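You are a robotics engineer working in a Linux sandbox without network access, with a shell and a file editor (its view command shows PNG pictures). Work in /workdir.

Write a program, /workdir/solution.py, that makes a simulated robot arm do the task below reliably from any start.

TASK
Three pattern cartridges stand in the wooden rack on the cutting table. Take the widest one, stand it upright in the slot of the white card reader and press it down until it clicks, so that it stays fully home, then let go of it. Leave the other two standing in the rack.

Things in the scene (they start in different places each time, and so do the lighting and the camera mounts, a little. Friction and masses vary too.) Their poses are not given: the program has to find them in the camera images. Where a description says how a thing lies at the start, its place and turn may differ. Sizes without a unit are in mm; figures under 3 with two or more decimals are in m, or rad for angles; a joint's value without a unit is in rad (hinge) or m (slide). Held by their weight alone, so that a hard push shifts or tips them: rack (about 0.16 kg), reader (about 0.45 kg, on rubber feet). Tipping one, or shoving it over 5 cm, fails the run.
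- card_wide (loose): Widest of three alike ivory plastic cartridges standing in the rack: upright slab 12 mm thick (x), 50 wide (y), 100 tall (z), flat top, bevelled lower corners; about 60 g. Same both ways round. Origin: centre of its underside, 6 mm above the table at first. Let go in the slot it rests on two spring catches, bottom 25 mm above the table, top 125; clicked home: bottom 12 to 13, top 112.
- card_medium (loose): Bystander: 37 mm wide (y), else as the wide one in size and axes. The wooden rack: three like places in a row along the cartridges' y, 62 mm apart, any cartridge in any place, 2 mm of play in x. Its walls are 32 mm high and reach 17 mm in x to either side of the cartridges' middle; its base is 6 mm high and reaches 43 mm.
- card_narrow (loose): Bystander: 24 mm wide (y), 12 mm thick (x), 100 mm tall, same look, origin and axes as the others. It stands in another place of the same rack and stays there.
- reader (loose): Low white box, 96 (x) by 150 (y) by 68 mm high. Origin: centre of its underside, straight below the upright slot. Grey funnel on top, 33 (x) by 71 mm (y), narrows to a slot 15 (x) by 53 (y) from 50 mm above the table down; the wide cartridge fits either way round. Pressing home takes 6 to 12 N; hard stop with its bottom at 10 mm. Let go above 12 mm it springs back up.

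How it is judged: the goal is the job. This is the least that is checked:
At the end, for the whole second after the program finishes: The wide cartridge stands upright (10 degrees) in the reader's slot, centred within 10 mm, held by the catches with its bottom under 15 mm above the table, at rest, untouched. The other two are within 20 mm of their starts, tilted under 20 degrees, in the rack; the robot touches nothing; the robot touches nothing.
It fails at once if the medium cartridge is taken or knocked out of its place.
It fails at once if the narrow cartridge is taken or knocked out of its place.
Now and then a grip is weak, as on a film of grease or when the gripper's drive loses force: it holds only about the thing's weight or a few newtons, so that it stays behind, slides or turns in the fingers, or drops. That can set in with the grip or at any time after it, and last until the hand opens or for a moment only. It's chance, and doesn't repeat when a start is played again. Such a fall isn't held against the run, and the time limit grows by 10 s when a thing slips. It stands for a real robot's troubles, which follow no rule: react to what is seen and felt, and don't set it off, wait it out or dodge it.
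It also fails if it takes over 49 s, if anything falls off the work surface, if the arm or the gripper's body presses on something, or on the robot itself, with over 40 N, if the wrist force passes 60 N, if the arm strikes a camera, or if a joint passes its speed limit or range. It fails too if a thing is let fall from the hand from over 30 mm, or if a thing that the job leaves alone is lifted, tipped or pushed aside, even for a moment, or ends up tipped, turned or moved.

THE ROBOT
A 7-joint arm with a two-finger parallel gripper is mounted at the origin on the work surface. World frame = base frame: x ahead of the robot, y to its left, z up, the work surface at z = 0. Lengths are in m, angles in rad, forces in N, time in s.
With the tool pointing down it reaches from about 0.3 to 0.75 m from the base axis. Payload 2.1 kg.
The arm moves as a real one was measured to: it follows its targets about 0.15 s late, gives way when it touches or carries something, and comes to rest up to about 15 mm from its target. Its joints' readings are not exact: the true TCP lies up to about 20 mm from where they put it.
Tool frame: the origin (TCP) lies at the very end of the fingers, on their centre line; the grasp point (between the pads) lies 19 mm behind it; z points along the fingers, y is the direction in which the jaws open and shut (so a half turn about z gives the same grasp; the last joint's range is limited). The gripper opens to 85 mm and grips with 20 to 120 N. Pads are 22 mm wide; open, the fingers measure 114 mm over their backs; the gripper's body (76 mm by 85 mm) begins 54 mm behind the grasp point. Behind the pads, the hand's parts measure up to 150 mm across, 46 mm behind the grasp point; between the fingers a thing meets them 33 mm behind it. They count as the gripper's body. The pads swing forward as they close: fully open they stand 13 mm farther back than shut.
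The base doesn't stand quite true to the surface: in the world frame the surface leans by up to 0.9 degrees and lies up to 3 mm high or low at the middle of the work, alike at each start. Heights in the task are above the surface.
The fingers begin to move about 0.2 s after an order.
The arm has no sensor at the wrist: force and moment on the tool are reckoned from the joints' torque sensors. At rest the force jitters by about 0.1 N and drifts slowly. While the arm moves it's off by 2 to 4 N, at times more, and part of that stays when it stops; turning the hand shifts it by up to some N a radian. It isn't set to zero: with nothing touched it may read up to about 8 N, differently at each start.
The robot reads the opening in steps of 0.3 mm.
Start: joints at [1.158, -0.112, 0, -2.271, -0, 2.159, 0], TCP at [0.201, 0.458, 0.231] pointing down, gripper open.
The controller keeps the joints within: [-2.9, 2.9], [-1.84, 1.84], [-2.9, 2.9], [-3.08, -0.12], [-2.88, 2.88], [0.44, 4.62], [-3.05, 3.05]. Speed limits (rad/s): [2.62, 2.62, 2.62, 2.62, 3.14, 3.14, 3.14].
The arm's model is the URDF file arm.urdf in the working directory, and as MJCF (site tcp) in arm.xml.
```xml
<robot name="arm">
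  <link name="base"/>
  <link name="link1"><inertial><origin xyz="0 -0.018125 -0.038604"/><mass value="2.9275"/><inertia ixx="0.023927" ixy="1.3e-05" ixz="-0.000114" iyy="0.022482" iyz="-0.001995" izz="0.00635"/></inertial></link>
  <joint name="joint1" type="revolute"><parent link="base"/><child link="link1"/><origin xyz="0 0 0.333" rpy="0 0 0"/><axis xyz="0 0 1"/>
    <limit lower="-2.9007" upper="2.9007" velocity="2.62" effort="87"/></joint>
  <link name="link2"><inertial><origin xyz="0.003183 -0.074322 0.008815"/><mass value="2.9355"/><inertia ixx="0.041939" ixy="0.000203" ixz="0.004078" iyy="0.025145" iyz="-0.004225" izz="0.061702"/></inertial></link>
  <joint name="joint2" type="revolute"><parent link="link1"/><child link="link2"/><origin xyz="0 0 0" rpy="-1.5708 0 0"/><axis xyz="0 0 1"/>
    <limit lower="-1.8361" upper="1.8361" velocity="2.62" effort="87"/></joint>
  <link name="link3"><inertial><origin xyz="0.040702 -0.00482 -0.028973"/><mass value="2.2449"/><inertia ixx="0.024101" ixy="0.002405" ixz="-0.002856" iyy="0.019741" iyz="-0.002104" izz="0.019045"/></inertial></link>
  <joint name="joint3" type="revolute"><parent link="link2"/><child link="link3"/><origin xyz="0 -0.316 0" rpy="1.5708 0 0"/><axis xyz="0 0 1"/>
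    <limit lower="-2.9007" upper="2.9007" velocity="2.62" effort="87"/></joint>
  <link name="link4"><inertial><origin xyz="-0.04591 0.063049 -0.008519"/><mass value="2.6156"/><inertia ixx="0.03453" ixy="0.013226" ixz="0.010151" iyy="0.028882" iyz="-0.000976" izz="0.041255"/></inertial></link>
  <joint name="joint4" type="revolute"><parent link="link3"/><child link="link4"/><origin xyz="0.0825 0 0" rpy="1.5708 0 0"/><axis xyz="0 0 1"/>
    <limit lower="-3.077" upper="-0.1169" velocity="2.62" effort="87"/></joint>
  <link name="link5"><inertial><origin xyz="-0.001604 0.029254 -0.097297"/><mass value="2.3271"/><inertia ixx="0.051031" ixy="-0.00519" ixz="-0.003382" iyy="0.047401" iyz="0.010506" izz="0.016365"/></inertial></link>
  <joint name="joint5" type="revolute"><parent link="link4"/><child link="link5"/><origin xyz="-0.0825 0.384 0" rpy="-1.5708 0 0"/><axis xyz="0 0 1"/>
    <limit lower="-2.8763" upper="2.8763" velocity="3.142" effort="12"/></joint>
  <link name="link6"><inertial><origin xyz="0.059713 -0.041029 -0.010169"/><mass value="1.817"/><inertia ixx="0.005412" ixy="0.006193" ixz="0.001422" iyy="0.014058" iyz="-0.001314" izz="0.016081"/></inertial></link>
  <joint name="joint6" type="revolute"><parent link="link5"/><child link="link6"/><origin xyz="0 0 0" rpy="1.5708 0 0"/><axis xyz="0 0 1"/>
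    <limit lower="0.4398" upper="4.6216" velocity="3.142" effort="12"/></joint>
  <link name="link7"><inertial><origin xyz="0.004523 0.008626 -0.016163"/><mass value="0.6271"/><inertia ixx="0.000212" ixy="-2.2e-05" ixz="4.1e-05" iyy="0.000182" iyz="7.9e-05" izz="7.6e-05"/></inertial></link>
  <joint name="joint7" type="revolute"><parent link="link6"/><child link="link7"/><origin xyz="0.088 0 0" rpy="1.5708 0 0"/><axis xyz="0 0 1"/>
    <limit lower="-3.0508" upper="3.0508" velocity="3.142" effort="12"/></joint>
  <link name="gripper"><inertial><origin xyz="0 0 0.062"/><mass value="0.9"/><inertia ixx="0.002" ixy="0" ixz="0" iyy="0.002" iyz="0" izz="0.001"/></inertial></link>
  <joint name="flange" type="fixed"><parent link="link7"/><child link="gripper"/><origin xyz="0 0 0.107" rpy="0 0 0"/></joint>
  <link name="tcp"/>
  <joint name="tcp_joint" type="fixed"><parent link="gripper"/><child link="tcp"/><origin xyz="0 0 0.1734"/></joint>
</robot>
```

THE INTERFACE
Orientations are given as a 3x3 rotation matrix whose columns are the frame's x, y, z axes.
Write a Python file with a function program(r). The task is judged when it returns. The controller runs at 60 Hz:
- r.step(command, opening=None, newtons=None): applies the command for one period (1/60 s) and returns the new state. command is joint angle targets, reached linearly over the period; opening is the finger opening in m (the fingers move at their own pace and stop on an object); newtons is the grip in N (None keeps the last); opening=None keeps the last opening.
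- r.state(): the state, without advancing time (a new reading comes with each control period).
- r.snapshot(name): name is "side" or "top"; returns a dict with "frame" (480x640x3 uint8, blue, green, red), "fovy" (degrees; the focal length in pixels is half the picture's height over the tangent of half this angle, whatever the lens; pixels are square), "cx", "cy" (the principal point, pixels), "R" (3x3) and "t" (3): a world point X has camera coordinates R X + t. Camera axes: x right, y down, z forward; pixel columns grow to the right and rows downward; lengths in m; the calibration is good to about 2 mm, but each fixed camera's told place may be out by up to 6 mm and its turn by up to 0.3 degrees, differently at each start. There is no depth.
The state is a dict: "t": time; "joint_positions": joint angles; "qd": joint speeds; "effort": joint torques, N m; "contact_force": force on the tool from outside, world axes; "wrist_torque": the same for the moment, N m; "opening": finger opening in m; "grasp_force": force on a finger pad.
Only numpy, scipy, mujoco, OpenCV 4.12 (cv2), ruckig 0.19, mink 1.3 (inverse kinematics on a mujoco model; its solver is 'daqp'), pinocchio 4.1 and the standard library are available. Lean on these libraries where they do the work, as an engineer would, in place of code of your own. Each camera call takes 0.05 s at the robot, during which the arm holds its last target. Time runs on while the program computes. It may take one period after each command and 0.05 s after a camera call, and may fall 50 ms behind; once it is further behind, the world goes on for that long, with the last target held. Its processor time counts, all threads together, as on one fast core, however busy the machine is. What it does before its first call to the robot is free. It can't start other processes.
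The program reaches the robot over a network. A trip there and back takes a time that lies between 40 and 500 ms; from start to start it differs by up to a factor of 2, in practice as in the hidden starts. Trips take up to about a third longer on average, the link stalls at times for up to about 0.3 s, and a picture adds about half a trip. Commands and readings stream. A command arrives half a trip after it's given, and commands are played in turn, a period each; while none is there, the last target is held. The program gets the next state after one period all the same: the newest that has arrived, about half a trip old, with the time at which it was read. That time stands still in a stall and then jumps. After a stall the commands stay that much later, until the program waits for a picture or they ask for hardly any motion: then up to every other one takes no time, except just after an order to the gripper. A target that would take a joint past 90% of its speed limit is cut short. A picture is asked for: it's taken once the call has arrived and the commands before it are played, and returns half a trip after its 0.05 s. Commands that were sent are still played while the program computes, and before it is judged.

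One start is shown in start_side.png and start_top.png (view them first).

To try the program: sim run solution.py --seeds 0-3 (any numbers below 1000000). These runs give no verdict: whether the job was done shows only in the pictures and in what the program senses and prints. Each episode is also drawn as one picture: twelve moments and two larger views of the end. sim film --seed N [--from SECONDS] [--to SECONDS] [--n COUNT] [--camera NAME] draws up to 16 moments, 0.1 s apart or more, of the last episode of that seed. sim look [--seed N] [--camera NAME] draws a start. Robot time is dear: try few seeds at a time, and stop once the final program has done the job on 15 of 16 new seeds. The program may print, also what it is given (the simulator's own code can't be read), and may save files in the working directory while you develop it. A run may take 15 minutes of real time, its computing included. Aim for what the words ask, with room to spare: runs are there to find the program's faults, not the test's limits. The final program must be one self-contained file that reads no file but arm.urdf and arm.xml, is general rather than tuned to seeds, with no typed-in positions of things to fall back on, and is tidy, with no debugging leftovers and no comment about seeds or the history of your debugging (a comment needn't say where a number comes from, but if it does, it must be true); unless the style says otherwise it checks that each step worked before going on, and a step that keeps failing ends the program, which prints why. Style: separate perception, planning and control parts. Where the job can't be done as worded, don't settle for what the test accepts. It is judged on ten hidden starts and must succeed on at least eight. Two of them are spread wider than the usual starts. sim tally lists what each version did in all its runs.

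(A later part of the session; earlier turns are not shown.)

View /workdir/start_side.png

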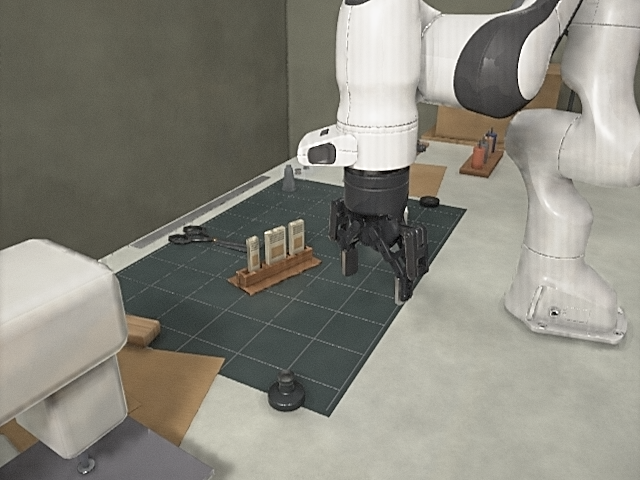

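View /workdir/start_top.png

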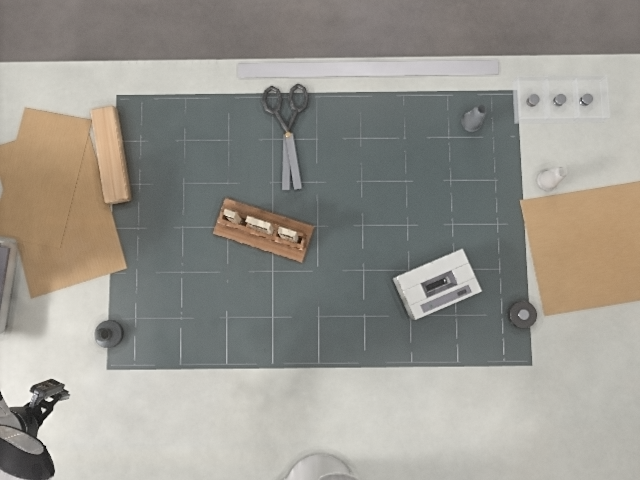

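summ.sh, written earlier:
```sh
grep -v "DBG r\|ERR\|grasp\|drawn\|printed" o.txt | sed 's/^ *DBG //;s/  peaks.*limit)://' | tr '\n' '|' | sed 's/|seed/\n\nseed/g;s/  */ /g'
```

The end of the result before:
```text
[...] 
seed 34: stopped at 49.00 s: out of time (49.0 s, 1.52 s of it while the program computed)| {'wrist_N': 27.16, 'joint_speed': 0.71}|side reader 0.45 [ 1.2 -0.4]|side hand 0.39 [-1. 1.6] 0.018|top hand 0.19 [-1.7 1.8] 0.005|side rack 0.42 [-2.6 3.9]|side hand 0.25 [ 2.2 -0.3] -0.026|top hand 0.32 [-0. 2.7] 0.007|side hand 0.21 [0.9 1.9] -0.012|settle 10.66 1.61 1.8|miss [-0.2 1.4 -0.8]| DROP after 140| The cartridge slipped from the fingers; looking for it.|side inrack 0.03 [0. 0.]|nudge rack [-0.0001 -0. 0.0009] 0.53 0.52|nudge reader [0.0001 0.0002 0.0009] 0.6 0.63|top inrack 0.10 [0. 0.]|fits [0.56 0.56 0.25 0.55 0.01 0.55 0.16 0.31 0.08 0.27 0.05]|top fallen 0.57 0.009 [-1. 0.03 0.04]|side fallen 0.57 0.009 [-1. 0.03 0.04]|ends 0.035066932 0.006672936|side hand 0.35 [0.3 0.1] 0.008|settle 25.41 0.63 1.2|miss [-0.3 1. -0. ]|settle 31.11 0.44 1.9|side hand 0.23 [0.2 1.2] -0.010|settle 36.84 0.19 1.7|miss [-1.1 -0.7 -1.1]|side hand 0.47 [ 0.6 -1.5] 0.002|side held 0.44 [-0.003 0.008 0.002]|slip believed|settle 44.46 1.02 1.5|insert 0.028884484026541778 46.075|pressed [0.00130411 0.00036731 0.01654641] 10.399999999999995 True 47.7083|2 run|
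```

```bash
cd /workdir; cat solution.py
```

```bash
cd /workdir; python show.py 293c56; cp m.png m1.png; python showfall.py 293c56; ls -t *.png | head; cat showfall.py show.py hook_misc.py summ.sh src/z_dbg.py
```

```text
"""Move the widest cartridge from the rack into the card reader and press it home.

Parts, in order: the shapes of things, perception, control, planning, and the job itself.
"""
import itertools
from collections import deque, namedtuple

import cv2
import mink
import mujoco
import numpy as np
import ruckig
from scipy.interpolate import CubicSpline
from scipy.optimize import differential_evolution, least_squares, minimize
from scipy.spatial.transform import Rotation

cv2.setNumThreads(1)

UP = np.array([0.0, 0.0, 1.0])


class Failure(Exception):
    """The job cannot go on; the message says why."""


# --------------------------------------------------------------------------------------
# Shapes
# --------------------------------------------------------------------------------------

CARD_THICK, CARD_TALL = 0.012, 0.100
CARD_WIDTHS = (0.050, 0.037, 0.024)
CARD_WIDE = CARD_WIDTHS[0]
RACK_PITCH, RACK_LENGTH, RACK_FLOOR, RACK_WALL = 0.062, 0.208, 0.006, 0.032
READER_SIZE = (0.096, 0.150, 0.068)
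READER_TOP = READER_SIZE[2]
FUNNEL_SIZE = (0.033, 0.071)
ON_CATCHES, HOME, HARD_STOP = 0.025, 0.0125, 0.010  # heights of the cartridge's bottom
OPEN = 0.085

BRIGHT, DARK, EITHER = 1.0, -1.0, 0.0  # how a part looks against what lies behind it
UNSEEN = None  # a part that hides others but whose own edges are not looked for


def turn(axis, angle):
    return Rotation.from_rotvec(np.asarray(axis, float) * angle).as_matrix()


class Pose:
    """A rigid frame. `a @ b` chains frames, `a(points)` maps points out of the frame."""

    def __init__(self, p=(0.0, 0.0, 0.0), R=np.eye(3)):
        self.p, self.R = np.array(p, float), np.array(R, float)

    def __matmul__(self, other):
        return Pose(self(other.p), self.R @ other.R)

    def __call__(self, points):
        return np.asarray(points) @ self.R.T + self.p

    def inverse(self):
        return Pose(-self.R.T @ self.p, self.R.T)

    def moved(self, by):
        return Pose(self.p + by, self.R)


def standing(x, y, yaw, z=0.0):
    return Pose((x, y, z), turn(UP, yaw))


def lying(middle, heading):
    """The frame at the middle of a cartridge that lies flat, its top towards `heading`."""
    return Pose(middle, turn(UP, heading) @ turn((0, 1, 0), np.pi / 2))


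Box = namedtuple("Box", "pose half tone")


def block(size, bottom, tone, y=0.0):
    half = np.array(size) / 2
    return Box(Pose((0.0, y, bottom + half[2])), half, tone)


def placed(pose, boxes):
    return [box._replace(pose=pose @ box.pose) for box in boxes]


def gaps(these, those):
    """For each pair of boxes, a lower bound of their distance; negative where they overlap."""
    (Ra, pa, ha), (Rb, pb, hb) = unpacked(these), unpacked(those)
    a, b = np.broadcast_arrays(Ra.swapaxes(1, 2)[:, None], Rb.swapaxes(1, 2)[None])
    crossed = np.cross(a[:, :, :, None], b[:, :, None]).reshape(*a.shape[:2], 9, 3)
    axes = np.concatenate([a, b, crossed], axis=2)
    axes /= np.linalg.norm(axes, axis=3, keepdims=True) + 1e-9
    apart = np.abs(axes @ (pa[:, None] - pb[None])[..., None])
    reach = (np.abs(axes @ Ra[:, None]) @ ha[:, None, :, None]
             + np.abs(axes @ Rb[None]) @ hb[None, :, :, None])
    return np.where(np.abs(axes).sum(3) > 0.5, (apart - reach)[..., 0], -np.inf).max(axis=2)


def unpacked(boxes):
    return (np.array([box.pose.R for box in boxes]), np.array([box.pose.p for box in boxes]),
            np.array([box.half for box in boxes]))


def corners(box):
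    return box.pose(np.array(list(itertools.product((-1, 1), repeat=3))) * box.half)


def card_shape(width=CARD_WIDE, bottom=0.0, y=0.0, tone=BRIGHT):
    return [block((CARD_THICK, width, CARD_TALL), bottom, tone, y)]


def rack_shape(widths=()):
    """The rack, with cartridges of the given widths (None for an empty place)."""
    boxes = [block((0.086, RACK_LENGTH, RACK_FLOOR), 0.0, EITHER),
             block((0.034, 0.192, RACK_WALL - RACK_FLOOR), RACK_FLOOR, EITHER)]
    for place, width in enumerate(widths):
        if width:
            boxes += card_shape(width, RACK_FLOOR, (place - 1) * RACK_PITCH)
    return boxes


def reader_shape():
    return [block(READER_SIZE, 0.0, BRIGHT), block((*FUNNEL_SIZE, 0.0), READER_TOP, DARK)]


def hand_shape(opening):
    """The gripper's body and finger linkages in the tool frame."""
    def bar(start, end, width, thickness, tone=DARK):
        start, end = np.array([0.0, *start]), np.array([0.0, *end])
        along = end - start
        return Box(Pose((start + end) / 2, turn((1, 0, 0), np.arctan2(-along[1], along[2]))),
                   np.array([width, thickness, np.linalg.norm(along)]) / 2, tone)

    pivot, link = np.array([0.0132, -0.1017]), 0.0575
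    swing = np.arcsin((opening / 2 + 0.0075 - pivot[0]) / link)
    knuckle = pivot + link * np.array([np.sin(swing), np.cos(swing)])
    heel = knuckle + (0.018, -0.0065)
    crank = np.array([0.0306, -0.1077])
    elbow = crank + 0.032 * np.array([np.sin(swing + 0.99), np.cos(swing + 0.99)])
    finger = [bar(knuckle + (-0.004, 0.007), knuckle + (-0.004, 0.0445), 0.022, 0.007, EITHER),
              bar(knuckle + (0.003, 0.0), knuckle + (0.003, 0.037), 0.017, 0.005),
              bar(pivot, knuckle + 0.1 * (knuckle - pivot), 0.030, 0.011),
              bar(knuckle, heel, 0.020, 0.009),
              bar(elbow - (0.0, 0.003), heel + (0.0, 0.004), 0.025, 0.010),
              bar(crank, elbow, 0.018, 0.011)]
    body = [bar((0.0, -0.124), (0.0, -0.096), 0.031, 0.071),
            bar((0.0, -0.096), (0.0, -0.076), 0.026, 0.037)]
    slats = [bar((0.0, -0.175), (0.0, -0.124), 0.029, 0.070),
             bar((0.0, -0.300), (0.0, -0.170), 0.037, 0.090, UNSEEN)]
    wrist = [box for angle in np.arange(4) * np.pi / 4
             for box in placed(standing(0.0, 0.0, angle), slats)]
    handle = placed(standing(0.0, 0.0, -np.pi / 4),
                    [bar((0.05, -0.235), (0.05, -0.185), 0.060, 0.100, UNSEEN)])
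    return finger + placed(standing(0.0, 0.0, np.pi), finger) + body + wrist + handle


# --------------------------------------------------------------------------------------
# Perception: pictures
# --------------------------------------------------------------------------------------

class Edges(namedtuple("Edges", "points normals tones")):
    """World points on a shape's edges, with their outward normals in a picture."""

    def only(self, chosen):
        return Edges(*(part[chosen] for part in self))


def sample(image, pixels):
    """Bilinear look-up of an (m, n, 2) array of pixel positions."""
    return cv2.remap(image, pixels.astype(np.float32), None, cv2.INTER_LINEAR)


class Camera:
    def __init__(self, R, t, focal, centre):
        self.R, self.t, self.focal, self.centre = np.array(R), np.array(t), focal, centre
        self.eye = -self.R.T @ self.t

    def project(self, points):
        local = np.asarray(points) @ self.R.T + self.t
        return self.focal * local[..., :2] / local[..., 2:] + self.centre

    def on_plane(self, pixel, z):
        ray = self.R.T @ np.append((np.asarray(pixel) - self.centre) / self.focal, 1.0)
        return self.eye + ray * (z - self.eye[2]) / ray[2]

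    def direction(self, pose, axis):
        """The unit direction in the picture of one of a frame's axes."""
        along = self.project(pose.p + 0.01 * pose.R[:, axis]) - self.project(pose.p)
        return along / np.linalg.norm(along)

    def pixels_per_metre(self, point):
        return self.focal / np.linalg.norm(point - self.eye)

    def shifted(self, pixels):
        return Camera(self.R, self.t, self.focal, self.centre + pixels)

    def corrected(self, shift, rotation):
        R = self.R @ turn(rotation, 1.0)
        return Camera(R, -R @ (self.eye + shift), self.focal, self.centre)


class Picture:
    """A camera frame and the robot's state then. Scores how well a shape's edges lie on it."""

    VIVID = 3.5  # weight of hue against brightness: ivory on white differs in little else

    def __init__(self, name, shot, state):
        self.name, self.frame, self.state = name, shot["frame"], state
        focal = self.frame.shape[0] / 2 / np.tan(np.radians(shot["fovy"]) / 2)
        self.camera = Camera(shot["R"], shot["t"], focal, np.array([shot["cx"], shot["cy"]]))
        self.level = cv2.GaussianBlur(cv2.log(self.frame.astype(np.float32) + 25), (5, 5), 0.6)
        vivid = cv2.transform(self.level, self.VIVID * np.eye(3) + (1 - self.VIVID) / 3)
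        self.dx = cv2.Sobel(vivid, cv2.CV_32F, 1, 0, scale=1 / 8)
        self.dy = cv2.Sobel(vivid, cv2.CV_32F, 0, 1, scale=1 / 8)

    def support(self, pixels, edges):
        """Mean edge evidence (up to 1) for each row of `pixels`, shaped (tries, points, 2)."""
        if len(edges.points) < 8:
            return np.zeros(len(pixels))
        dx, dy = sample(self.dx, pixels), sample(self.dy, pixels)
        nx, ny = edges.normals.T.astype(np.float32)[:, :, None]
        across, along = dx * nx + dy * ny, dx * ny - dy * nx
        step = np.sqrt(np.einsum("ijk,ijk->ij", across, across))
        clutter = np.sqrt(np.einsum("ijk,ijk->ij", along, along))
        brighter_inside = -(across @ np.ones(3, np.float32)) / (np.sqrt(3) * step + 1e-6)
        wrong_way = np.clip(-edges.tones * brighter_inside, 0.0, 1.0)
        return ((step * (1 - wrong_way) - clutter) / (step + clutter + 0.15)).mean(axis=1)

    def slide(self, camera, edges, reach):
        """The pixel shift within `reach` that lays the edges best, and its support."""
        pixels, best = camera.project(edges.points), np.zeros(2)
        for span, step in ((reach, 1.0), (0.75, 0.25), (0.2, 0.1)):
            ticks = np.arange(-span, span + step / 2, step)
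            shifts = best + np.stack(np.meshgrid(ticks, ticks), -1).reshape(-1, 2)
            scores = self.support(pixels + shifts[:, None], edges)
            best = shifts[scores.argmax()]
        return best, float(scores.max())

    def from_above(self, z, low, high, cell):
        """The frame redrawn on the plane at height z: rows along x, columns along y."""
        x, y = np.meshgrid(np.arange(low[0], high[0], cell), np.arange(low[1], high[1], cell),
                           indexing="ij")
        pixels = self.camera.project(np.stack([x, y, np.full_like(x, z)], -1))
        return sample(cv2.GaussianBlur(self.level, (5, 5), 0.9), pixels)


def blocked(points, eye, boxes, beyond):
    """Which sight lines to `points` meet a box on the way (or also behind them)."""
    R, centre, half = unpacked(boxes)
    half = half[:, None] - 2e-4
    start, ray = (points - centre[:, None]) @ R, (eye - points) @ R + 1e-12
    one, other = (-half - start) / ray, (half - start) / ray
    enter, leave = np.minimum(one, other).max(axis=2), np.maximum(one, other).min(axis=2)
    solid = (half > 0).all(axis=2)
    return (solid & (enter < leave) & (beyond | (leave > 0))).any(axis=0)


def visible_edges(camera, boxes, hiders=(), outline=False, spacing=0.004):
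    """Points along the boxes' visible edges, with outward normals in the picture.

    With `outline`, only the silhouette of all boxes together is kept.
    """
    points, tangents, outwards, tones = [], [], [], []
    for box in (box for box in boxes if box.tone is not UNSEEN):
        eye = box.pose.inverse()(camera.eye)
        for axis, sign_b, sign_c in itertools.product(range(3), (-1, 1), (-1, 1)):
            b, c = (axis + 1) % 3, (axis + 2) % 3
            sees_b, sees_c = sign_b * eye[b] > box.half[b], sign_c * eye[c] > box.half[c]
            count = int(2 * box.half[axis] / spacing)
            crease = sees_b and sees_c and box.half.min() > 0
            if not count or not (sees_b or sees_c) or (crease and outline):
                continue
            local = np.zeros((count, 3))
            local[:, b], local[:, c] = sign_b * box.half[b], sign_c * box.half[c]
            outwards.append(local @ box.pose.R.T)
            local[:, axis] = (np.arange(count) - (count - 1) / 2) * spacing
            points.append(box.pose(local))
            tangents.append(np.tile(box.pose.R[:, axis], (count, 1)))
            tones.append(np.full(count, EITHER if crease else box.tone))
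    points, tangents, outwards, tones = map(np.concatenate, (points, tangents, outwards, tones))
    keep = ~blocked(points, camera.eye, boxes, outline)
    if hiders:
        keep &= ~blocked(points, camera.eye, hiders, False)
    pixels = camera.project(points)
    along = camera.project(points + 1e-3 * tangents) - pixels
    length = np.linalg.norm(along, axis=1, keepdims=True)
    normals = along[:, ::-1] * (1, -1) / (length + 1e-12)
    normals *= np.sign(np.sum(normals * (camera.project(points + outwards) - pixels), 1))[:, None]
    keep &= length[:, 0] > 0.35 * np.median(length)
    return Edges(points, normals, tones).only(keep)


def fit_pose(views, pose_of, steps, stiffness=0.0):
    """Refine a shape's pose_of(parameters) from zero. Returns them and their mean support.

    `views` are (picture, camera, edges) taken at pose_of(zero). `stiffness` is the support
    that moving a parameter by its step must gain.
    """
    steps = np.asarray(steps)
    local = [pose_of(0 * steps).inverse()(edges.points) for _, _, edges in views]

    def support(x):
        pose = pose_of(x * steps)
        return np.mean([picture.support(camera.project(pose(points))[None], edges)[0]
                        for (picture, camera, edges), points in zip(views, local)])

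    result = minimize(lambda x: np.sum(stiffness * x ** 2) - support(x), 0 * steps,
                      method="Nelder-Mead",
                      options={"initial_simplex": np.vstack([0 * steps, np.eye(len(steps))]),
                               "xatol": 0.04, "fatol": 1e-3, "maxfev": 40 * len(steps)})
    return result.x * steps, float(support(result.x))


MAP_LOW, MAP_HIGH, MAP_CELL = (0.18, -0.56), (0.88, 0.56), 0.004  # the table within reach


def match_pattern(plan, pattern, radius):
    """Place and yaw at which pattern(x, y) best correlates with a map from above."""
    ticks = np.arange(-round(radius / MAP_CELL), round(radius / MAP_CELL) + 1) * MAP_CELL
    x, y = np.meshgrid(ticks, ticks, indexing="ij")
    best = (-1.0,)
    for yaw in np.radians(np.arange(-90, 90, 6)):
        c, s = np.cos(yaw), np.sin(yaw)
        template = pattern(np.abs(c * x + s * y), np.abs(c * y - s * x)).astype(np.float32)
        _, score, _, (column, row) = cv2.minMaxLoc(
            cv2.matchTemplate(plan, template, cv2.TM_CCOEFF_NORMED))
        best = max(best, (score, MAP_LOW[0] + row * MAP_CELL + ticks[-1],
                          MAP_LOW[1] + column * MAP_CELL + ticks[-1], yaw))
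    return best[0], np.array(best[1:])


def refine_standing(picture, shape, place, spacing=0.004):
    """Refine (x, y, yaw) of a shape that stands on the table."""
    camera = picture.camera
    edges = visible_edges(camera, placed(standing(*place), shape), spacing=spacing)
    shift, _ = picture.slide(camera, edges, 4)
    middle = edges.points.mean(axis=0)
    place = place + camera.on_plane(camera.project(middle) + shift, middle[2]) - middle
< truncated lines 341-1084 >
...al in goals
                 if (goal @ tool).R[2, 2] < -0.5 and self.clear(placed(goal @ tool, shut))
                 and self.reach(goal @ tool) is not None
                 and self.reach((goal @ tool).moved(UP * CLEAR_HEIGHT)) is not None]
        return (self.effort(start, joints), Grasp(tool, width, opening, goals)) if goals else None

    def grasp_for_slot(self, card, start):
        home = self.scene.card_in_reader(HOME)
        return self.grasp(card, [home, home @ HALF_TURN], GRIPS_FOR_SLOT, start)

    def grasp_to_shift(self, card, start):
        """A grasp to lay an awkwardly placed cartridge where it can be gripped for the slot."""
        level = self.scene.table_level() + CARD_THICK / 2 + 0.002
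        places = [np.array([x, y, level]) for x in (0.38, 0.44, 0.50)
                  for y in np.arange(-0.3, 0.31, 0.05)]
        places = sorted(filter(self.scene.looks_bare, places),
                        key=lambda place: np.linalg.norm(place - card.p))
        for place, heading in itertools.product(places[:5], (np.pi / 2, -np.pi / 2)):
            flat = lying(place, heading) @ Pose((0.0, 0.0, -CARD_TALL / 2))
            if self.clear(placed(flat, card_shape())) and self.grasp_for_slot(flat, start):
                grasp = self.grasp(card, [flat, flat @ HALF_TURN], GRIPS_TO_SHIFT, start)
                if grasp:
                    return grasp
        return None

    # ---- paths

    def swing(self, start, goal, pace=1.0, cargo=()):
        """A move in joint space, arched so that hand and cargo (tool-frame points) stay high."""
        points = np.vstack([self.HAND_TIPS, *cargo])
        shares = np.linspace(0, 1, 9)

        def arched(share, lift):
            path = start + np.outer(share, goal - start)
            path[:, 1] -= lift * np.sin(np.pi * share)
            return path

        for lift in np.arange(0.0, 0.6, 0.05):
            lowest = [self.scene.pose(q)(points)[:, 2].min() for q in arched(shares, lift)]
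            if min(lowest) > min(lowest[0], lowest[-1], CLEAR_HEIGHT) - 0.008:
                break
        travel = np.abs(goal - start) + np.pi * lift * np.eye(7)[1] + 1e-6
        acceleration = pace ** 2 * min(self.ACCELERATION / travel)
        return arched(profile(pace * min(self.SPEED / travel), acceleration, acceleration), lift)

    def line(self, start, goal, speed):
        """A straight move of the hand from the joint readings `start` to the pose `goal`."""
        begin = self.scene.pose(start)
        rotation = Rotation.from_matrix(goal.R @ begin.R.T).as_rotvec()
        length = max(np.linalg.norm(goal.p - begin.p), 0.1 * np.linalg.norm(rotation), 1e-3)
        shares, knots = np.linspace(0, 1, 2 + int(length / 0.03)), [start]
        for share in shares[1:]:
            pose = Pose(begin.p + share * (goal.p - begin.p), turn(rotation, share) @ begin.R)
            knots.append(self.joints_for(pose, knots[-1]))
            if knots[-1] is None:
                raise Failure("a straight move of the hand leaves the arm's reach")
        spline = CubicSpline(shares, knots)
        steepest = np.abs(spline(shares, 1) / self.SPEED).max() + 1e-6
        braking = 0.15 if speed <= 0.1 else 0.9  # slow moves must end without overshoot
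        rate = min(speed / length, 1 / steepest)
        return spline(profile(rate, 6 * speed / length, braking / length))


# --------------------------------------------------------------------------------------
# The job
# --------------------------------------------------------------------------------------

GRIP_FORCE = 70.0
PRESS_FORCE = 18.0  # more than the catches take, so only the hard stop can give this back
SLOT_MOUTH = 0.055  # with its bottom under this height, the cartridge is past the funnel
TRIES = 3


class Lost(Exception):
    """The cartridge is not, or not safely, in the hand."""


class Job:
    def __init__(self, robot, kinematics):
        self.arm = Arm(robot, kinematics)
        self.scene = Scene(kinematics, self.arm.look("top"))
        self.planner = Planner(kinematics, self.scene)
        self.grasp = None
        self.in_hand = None  # the cartridge's pose in the tool frame
        self.idle_force = None  # the force reading while nothing is touched

    def run(self):
        for name in ("reader", "rack"):
            self.survey(name)
        where, card = "rack", self.scene.card_in_rack()
        for _ in range(2 * TRIES):
            felt_home = False
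            try:
                if where == "fallen" and not self.planner.grasp_for_slot(card, self.arm.reference):
                    card = self.shift(card)
                self.pick(card, self.planner.grasp_for_slot(card, self.arm.reference))
                if where != "slot":
                    self.carry()
                    self.insert(sure=where == "rack")
                felt_home = self.press()
            except Lost as lost:
                print(f"The cartridge {lost}; looking for it.")
            self.let_go()
            where, card = self.locate(felt_home, pressed_again=where == "slot")
            if where == "home":
                print("The wide cartridge is home in the reader.")
                return
        raise Failure("the cartridge is still not home after several tries")

    # ---- senses and moves

    def hand(self):
        return self.scene.pose(self.arm.joints)

    def card(self):
        return self.hand() @ self.in_hand

    def card_height(self):
        return self.card().p[2] - self.scene.pose("reader").p[2]

    def empty(self):
        return self.arm.state["opening"] < self.grasp.width - 0.006

    def weak(self):
        return self.arm.state["grasp_force"] < GRIP_FORCE / 3

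    def check_grip(self):
        if self.empty():
            raise Lost("slipped from the fingers")

    def bump_guard(self, newtons):
        """A test for whether the force on the hand has changed this much from now."""
        idle = self.idle_force = self.arm.state["contact_force"]
        return lambda: np.linalg.norm(self.arm.state["contact_force"] - idle) > newtons

    def swing_to(self, poses, pace=1.0, cargo=()):
        """Go to the handiest of the poses and return its index."""
        index, joints = self.planner.choose(poses, self.arm.reference)
        self.arm.follow(self.planner.swing(self.arm.reference, joints, pace, cargo))
        return index

    def bring_to(self, cards):
        """Take the held cartridge to the handiest of the poses and return its index."""
        cargo = corners(placed(self.in_hand, card_shape())[0])
        return self.swing_to([card @ self.in_hand.inverse() for card in cards], 0.7, cargo)

    def line_to(self, pose, speed, give_way=None, stop=None):
        return self.arm.follow(self.planner.line(self.arm.reference, pose, speed), give_way, stop)

    def rise(self, by, speed, stop=None, give_way=None):
        goal = self.scene.pose(self.arm.reference).moved(UP * by)
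        return self.line_to(goal, speed, give_way, stop)

    # ---- steps

    def survey(self, name):
        """Show the hand to both cameras over the rack or the reader."""
        arm, scene = self.arm, self.scene
        for attempt in range(TRIES):
            pose = display_pose(scene.pose(name).p, scene.camera("top").eye)
            pose = pose.moved(attempt * np.array([-0.03, 0.0, 0.02]))
            self.swing_to([pose, pose @ HALF_TURN])
            side, top = arm.look("side"), arm.look("top")
            if (scene.sight_thing(side, name) and scene.sight_hand(side)
                    and scene.sight_hand(top)):
                return
        raise Failure(f"the cameras do not show the hand and the {name} clearly")

    def pick(self, card, grasp):
        """Close the fingers on the cartridge."""
        arm, scene = self.arm, self.scene
        if grasp is None:
            raise Failure("the hand finds no room or reach to grip the cartridge")
        self.grasp, self.in_hand = grasp, grasp.tool.inverse()
        arm.order_fingers(grasp.opening)
        self.swing_to(approach(card @ grasp.tool)[:1])

        # A new sighting moves the scene a little, and the cartridge with its neighbour.
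        neighbour = min(("rack", "reader"), key=lambda n: np.linalg.norm(scene.pose(n).p - card.p))
        card = scene.pose(neighbour).inverse() @ card
        scene.sight_hand(arm.look("side"), scene.fixtures())
        hand = scene.pose(neighbour) @ card @ grasp.tool

        bumped = self.bump_guard(10)
        upright = hand.R[2, 2] < -0.99
        for pose in [hand] if upright else [approach(hand)[1], hand]:
            if not self.line_to(pose, 0.09 if pose is hand else 0.2, stop=bumped):
                arm.relax()
                raise Lost("is not where it was seen")
        if arm.settle(0.0012 if grasp.width == CARD_THICK else 0.002, patience=1.6) > 0.006:
            raise Lost("could not be reached")
        if abs(arm.grip(GRIP_FORCE) - grasp.width) > 0.004:
            raise Lost("was missed")

    def lift(self):
        """Ease the cartridge up and lift it clear. If the grip starts weak, put it back."""
        start = self.scene.pose(self.arm.reference)
        lowest = corners(placed(self.card(), card_shape())[0])[:, 2].min()
        socket = RACK_WALL - RACK_FLOOR
        if not self.rise(socket, 0.05, stop=self.weak):
            self.check_grip()
            self.line_to(start, 0.05, stop=self.bump_guard(8))
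            raise Lost("was held too weakly to lift")
        self.rise(max(CLEAR_HEIGHT - lowest - socket, 0.0), 0.18, stop=self.empty)
        self.check_grip()

    def carry(self):
        """Bring the cartridge over the reader, where the side camera can see any slip."""
        self.lift()
        cards = [goal.moved(UP * (CLEAR_HEIGHT - HOME)) for goal in self.grasp.goals]
        if self.grasp.width == CARD_THICK:
            cards = [inspection_pose(card, self.scene.camera("side").eye) for card in cards]
        self.bring_to(cards)

    def shift(self, card):
        """Lay an awkwardly placed cartridge down in the open. Returns its new pose."""
        self.pick(card, self.planner.grasp_to_shift(card, self.arm.reference))
        self.lift()
        goals = self.grasp.goals
        goal = goals[self.bring_to([goal.moved(UP * CLEAR_HEIGHT) for goal in goals])]
        self.check_grip()
        self.line_to(goal @ self.grasp.tool, 0.15, stop=self.bump_guard(10))
        self.arm.settle(0.002, patience=0.7)
        self.check_grip()
        card = Pose(self.card().p * (1, 1, 0) + UP * (goal.p[2] - 0.002), goal.R)
        self.let_go()
        return card

    def hand_for(self, height):
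        """The hand's pose that holds the cartridge in line with the slot at this height."""
        card = self.scene.card_in_reader(height)
        if card.R[:, 0] @ self.card().R[:, 0] < 0:
            card = card @ HALF_TURN
        return card @ self.in_hand.inverse()

    def insert(self, sure):
        """See how the cartridge sits in the fingers, then lower it onto the catches."""
        arm, scene = self.arm, self.scene
        for _ in range(TRIES):
            picture = arm.look("side")
            self.check_grip()
            scene.sight_hand(picture, placed(self.card(), card_shape()))
            self.in_hand = scene.sight_held_card(picture, self.in_hand, sure)
            bumped = self.bump_guard(9)

            def stop():
                return bumped() or self.empty()

            if self.line_to(self.hand_for(READER_TOP + 0.018), 0.1, stop=stop):
                arm.settle(0.0015, patience=1.0)
                self.line_to(self.hand_for(ON_CATCHES), 0.05, stop=stop,
                             give_way=lambda: self.card_height() < READER_TOP)
            self.check_grip()
            if self.card_height() < SLOT_MOUTH:
                return
            arm.relax()
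            self.line_to(self.hand_for(CLEAR_HEIGHT), 0.1)
        raise Failure("the cartridge does not go into the slot")

    def press(self):
        """Push the cartridge down. Returns whether the hard stop was felt where it should be."""
        arm = self.arm

        def firm():
            return arm.state["contact_force"][2] - self.idle_force[2] > PRESS_FORCE

        def done():
            return firm() or self.card_height() < HARD_STOP - 0.008

        height = (self.scene.pose(arm.reference) @ self.in_hand).p[2]
        self.rise(self.scene.card_in_reader(HARD_STOP).p[2] - height, 0.05, done, lambda: True)
        push, end = 0.0, arm.state["t"] + 2.5
        while not done() and arm.state["t"] < end:
            push = min(push + 12 * PERIOD * arm.fresh, PRESS_FORCE)
            arm.step(arm.reference, False, push)
        felt_home = firm() and abs(self.card_height() - HARD_STOP) < 0.007
        for push in np.linspace(push, 0, 15):
            arm.step(arm.reference, False, push)
        arm.relax()
        return felt_home

    def let_go(self):
        """Open the hand and lift it clear of everything."""
        arm, grasp = self.arm, self.grasp
        arm.order_fingers(grasp.opening)
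        if not arm.wait_for(lambda: arm.state["opening"] > grasp.width + 0.01, 2.0):
            raise Failure("the fingers do not open")
        self.rise(max(CLEAR_HEIGHT + 0.03 - self.hand().p[2], 0.01), 0.2)

    def locate(self, felt_home, pressed_again):
        """Where the cartridge is ("home", "slot", "rack" or "fallen"), and its pose.

        It counts as home when feel and picture agree, or after a second press if either says so.
        """
        arm, scene = self.arm, self.scene
        side = arm.look("side")
        height = scene.card_height_in_reader(side)
        seen_home = height is not None and height < (HOME + ON_CATCHES) / 2
        if (felt_home or seen_home) if pressed_again else (felt_home and seen_home):
            return "home", scene.card_in_reader(HOME)
        if height is not None or felt_home:
            return "slot", scene.card_in_reader(max(height or HOME, HOME))
        if scene.card_stands_in_rack(side):
            return "rack", scene.card_in_rack()

        self.swing_to(PARKED)
        for _ in range(TRIES):
            side, top = arm.look("side"), arm.look("top")
            scene.follow_nudges(top)
            if scene.card_stands_in_rack(top):
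                return "rack", scene.card_in_rack()
            card = FallenCardFinder(scene, top, side).find()
            if card:
                in_reader = scene.pose("reader").inverse() @ card
                seated = np.hypot(*in_reader.p[:2]) < 0.008 and in_reader.p[2] < SLOT_MOUTH
                if seated and in_reader.R[2, 2] > 0.98:
                    return "slot", scene.card_in_reader(in_reader.p[2])
                return "fallen", card
        raise Failure("the cartridge is nowhere to be seen")


def program(r):
    kinematics = Kinematics()
    try:
        Job(r, kinematics).run()
    except Failure as failure:
        print(f"Stopped: {failure}.")
```

```text
m.png
m1.png
m2.png
start_side.png
start_top.png
import pickle,cv2,numpy as np,sys
rows=[]
for k in sys.argv[1:]:
    raw=pickle.load(open(f'data/run_{k}.pkl','rb'))[2]
    top=[x for n,x,s in raw if n=='top'][-1]['frame'];side=[x for n,x,s in raw if n=='side'][-1]['frame']
    rows.append(np.hstack([cv2.resize(top[140:340,110:500],None,fx=2.5,fy=2.5,interpolation=2),cv2.resize(side[160:360,140:480],None,fx=2.5,fy=2.5,interpolation=2)]))
cv2.imwrite('m.png',np.vstack(rows))
import sys,pickle,cv2,numpy as np
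from viz import sheet
T=[]
for key in sys.argv[1:]:
  for fr,px,tones,txt in pickle.load(open(f'data/run_{key}.pkl','rb'))[1]:
    n,k=104,3
    if not len(px): continue
    c=np.round((px.min(0)+px.max(0))/2)
    im=cv2.resize(cv2.getRectSubPix(fr,(n+1,n+1),tuple(map(float,c))),None,fx=k,fy=k,interpolation=cv2.INTER_CUBIC)
    im=(255*(im/255)**.8).astype('uint8')
    for p,t in zip(px,tones):
        cv2.circle(im,tuple(map(int,((p-c+n/2+.5)*k-.5)*16)),9,(0,0,255),-1,cv2.LINE_AA,4)
    cv2.putText(im,txt,(4,16),0,.48,(0,255,255),1);T.append(im)
sheet(T,6)

_step=Arm.step;_insert=Job.insert;_press=Job.press;CNT=[None,0,0]
def insert(self,sure):
    if not CNT[1]:
        CNT[1]=1
        if MODE=="dropin": CNT[0]=85
        if MODE=="slide":
            self.arm.look("side");self.grasp=self.grasp
    _insert(self,sure)
def press(self):
    if MODE=="nopress" and not CNT[2]:
        CNT[2]=1;self.arm.wait_for(lambda:False,.3);self.arm.relax();return False
    return _press(self)
_pick=Job.pick
def pick(self,card,grasp):
    if MODE=="slide" and not CNT[2]:
        CNT[2]=1;_pick(self,card,grasp._replace(tool=Pose((0,0.004,.087),turn((1,0,0),.3)@grasp.tool.R)));self.grasp=grasp;self.in_hand=grasp.tool.inverse()
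    else: _pick(self,card,grasp)
def step(self,reference,correct=True,push=0.,opening=None,newtons=None):
    if CNT[0] is not None:
        CNT[0]-=1
        if CNT[0]==0: opening=.0135
        if CNT[0]==-18: opening=0.
    _step(self,reference,correct,push,opening,newtons)
Arm.step=step;Job.insert=insert;Job.press=press;Job.pick=pick
grep -v "DBG r\|ERR\|grasp\|drawn\|printed" o.txt | sed 's/^ *DBG //;s/  peaks.*limit)://' | tr '\n' '|' | sed 's/|seed/\n\nseed/g;s/  */ /g'

DBGLOG=[];DBGPICS=[];DBGRAW=[]
def DBG(picture,camera,edges,shift,txt):
    print("DBG",picture.name,txt)
    DBGPICS.append((picture.frame,camera.project(edges.points)+shift,edges.tones,txt))
_program=program
_run=Job.run
def run(self):
    try: _run(self)
    finally:
        print("ERR",(self.scene.errors*1e3).round(0),"RES",np.abs(self.scene.DBGres).max())
        p=self.arm.look("side");c=self.scene.camera("side")
        e=visible_edges(c,self.scene.shape("rack"),self.scene.shape("reader")+self.scene.hand(self.arm.state));e=e._replace(tones=e.tones/2)
        d,sc=p.slide(c,e,5);DBG(p,c,e,d,f"rackmoved {sc:.2f} {d.round(1)}")
        e=visible_edges(c,self.scene.shape("reader"),self.scene.shape("rack")+self.scene.hand(self.arm.state))
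        d,sc=p.slide(c,e,5);print("readermoved",round(sc,2),d.round(1))
Job.run=run
def program(r):
    import pickle,traceback,os,zlib
    class R:
        step=staticmethod(r.step);state=staticmethod(r.state)
        def snapshot(s,n):
            x=r.snapshot(n);DBGRAW.append((n,x,r.state()));return x
    np.set_printoptions(suppress=True,linewidth=160)
    try:
        _program(R())
    except Exception: print(traceback.format_exc())
    key="%04x"%(zlib.crc32(DBGRAW[0][1]["t"].tobytes())&0xffff)+"%02x"%(int(r.state()["t"]*60)%256);print("KEY",key,r.state()["t"])
    pickle.dump((DBGLOG,DBGPICS,DBGRAW),open(f"data/run_{key}.pkl","wb"))
def DBGMISS(job,hand): print("DBG miss",(hand.inverse()(job.hand().p)*1e3).round(1))
```

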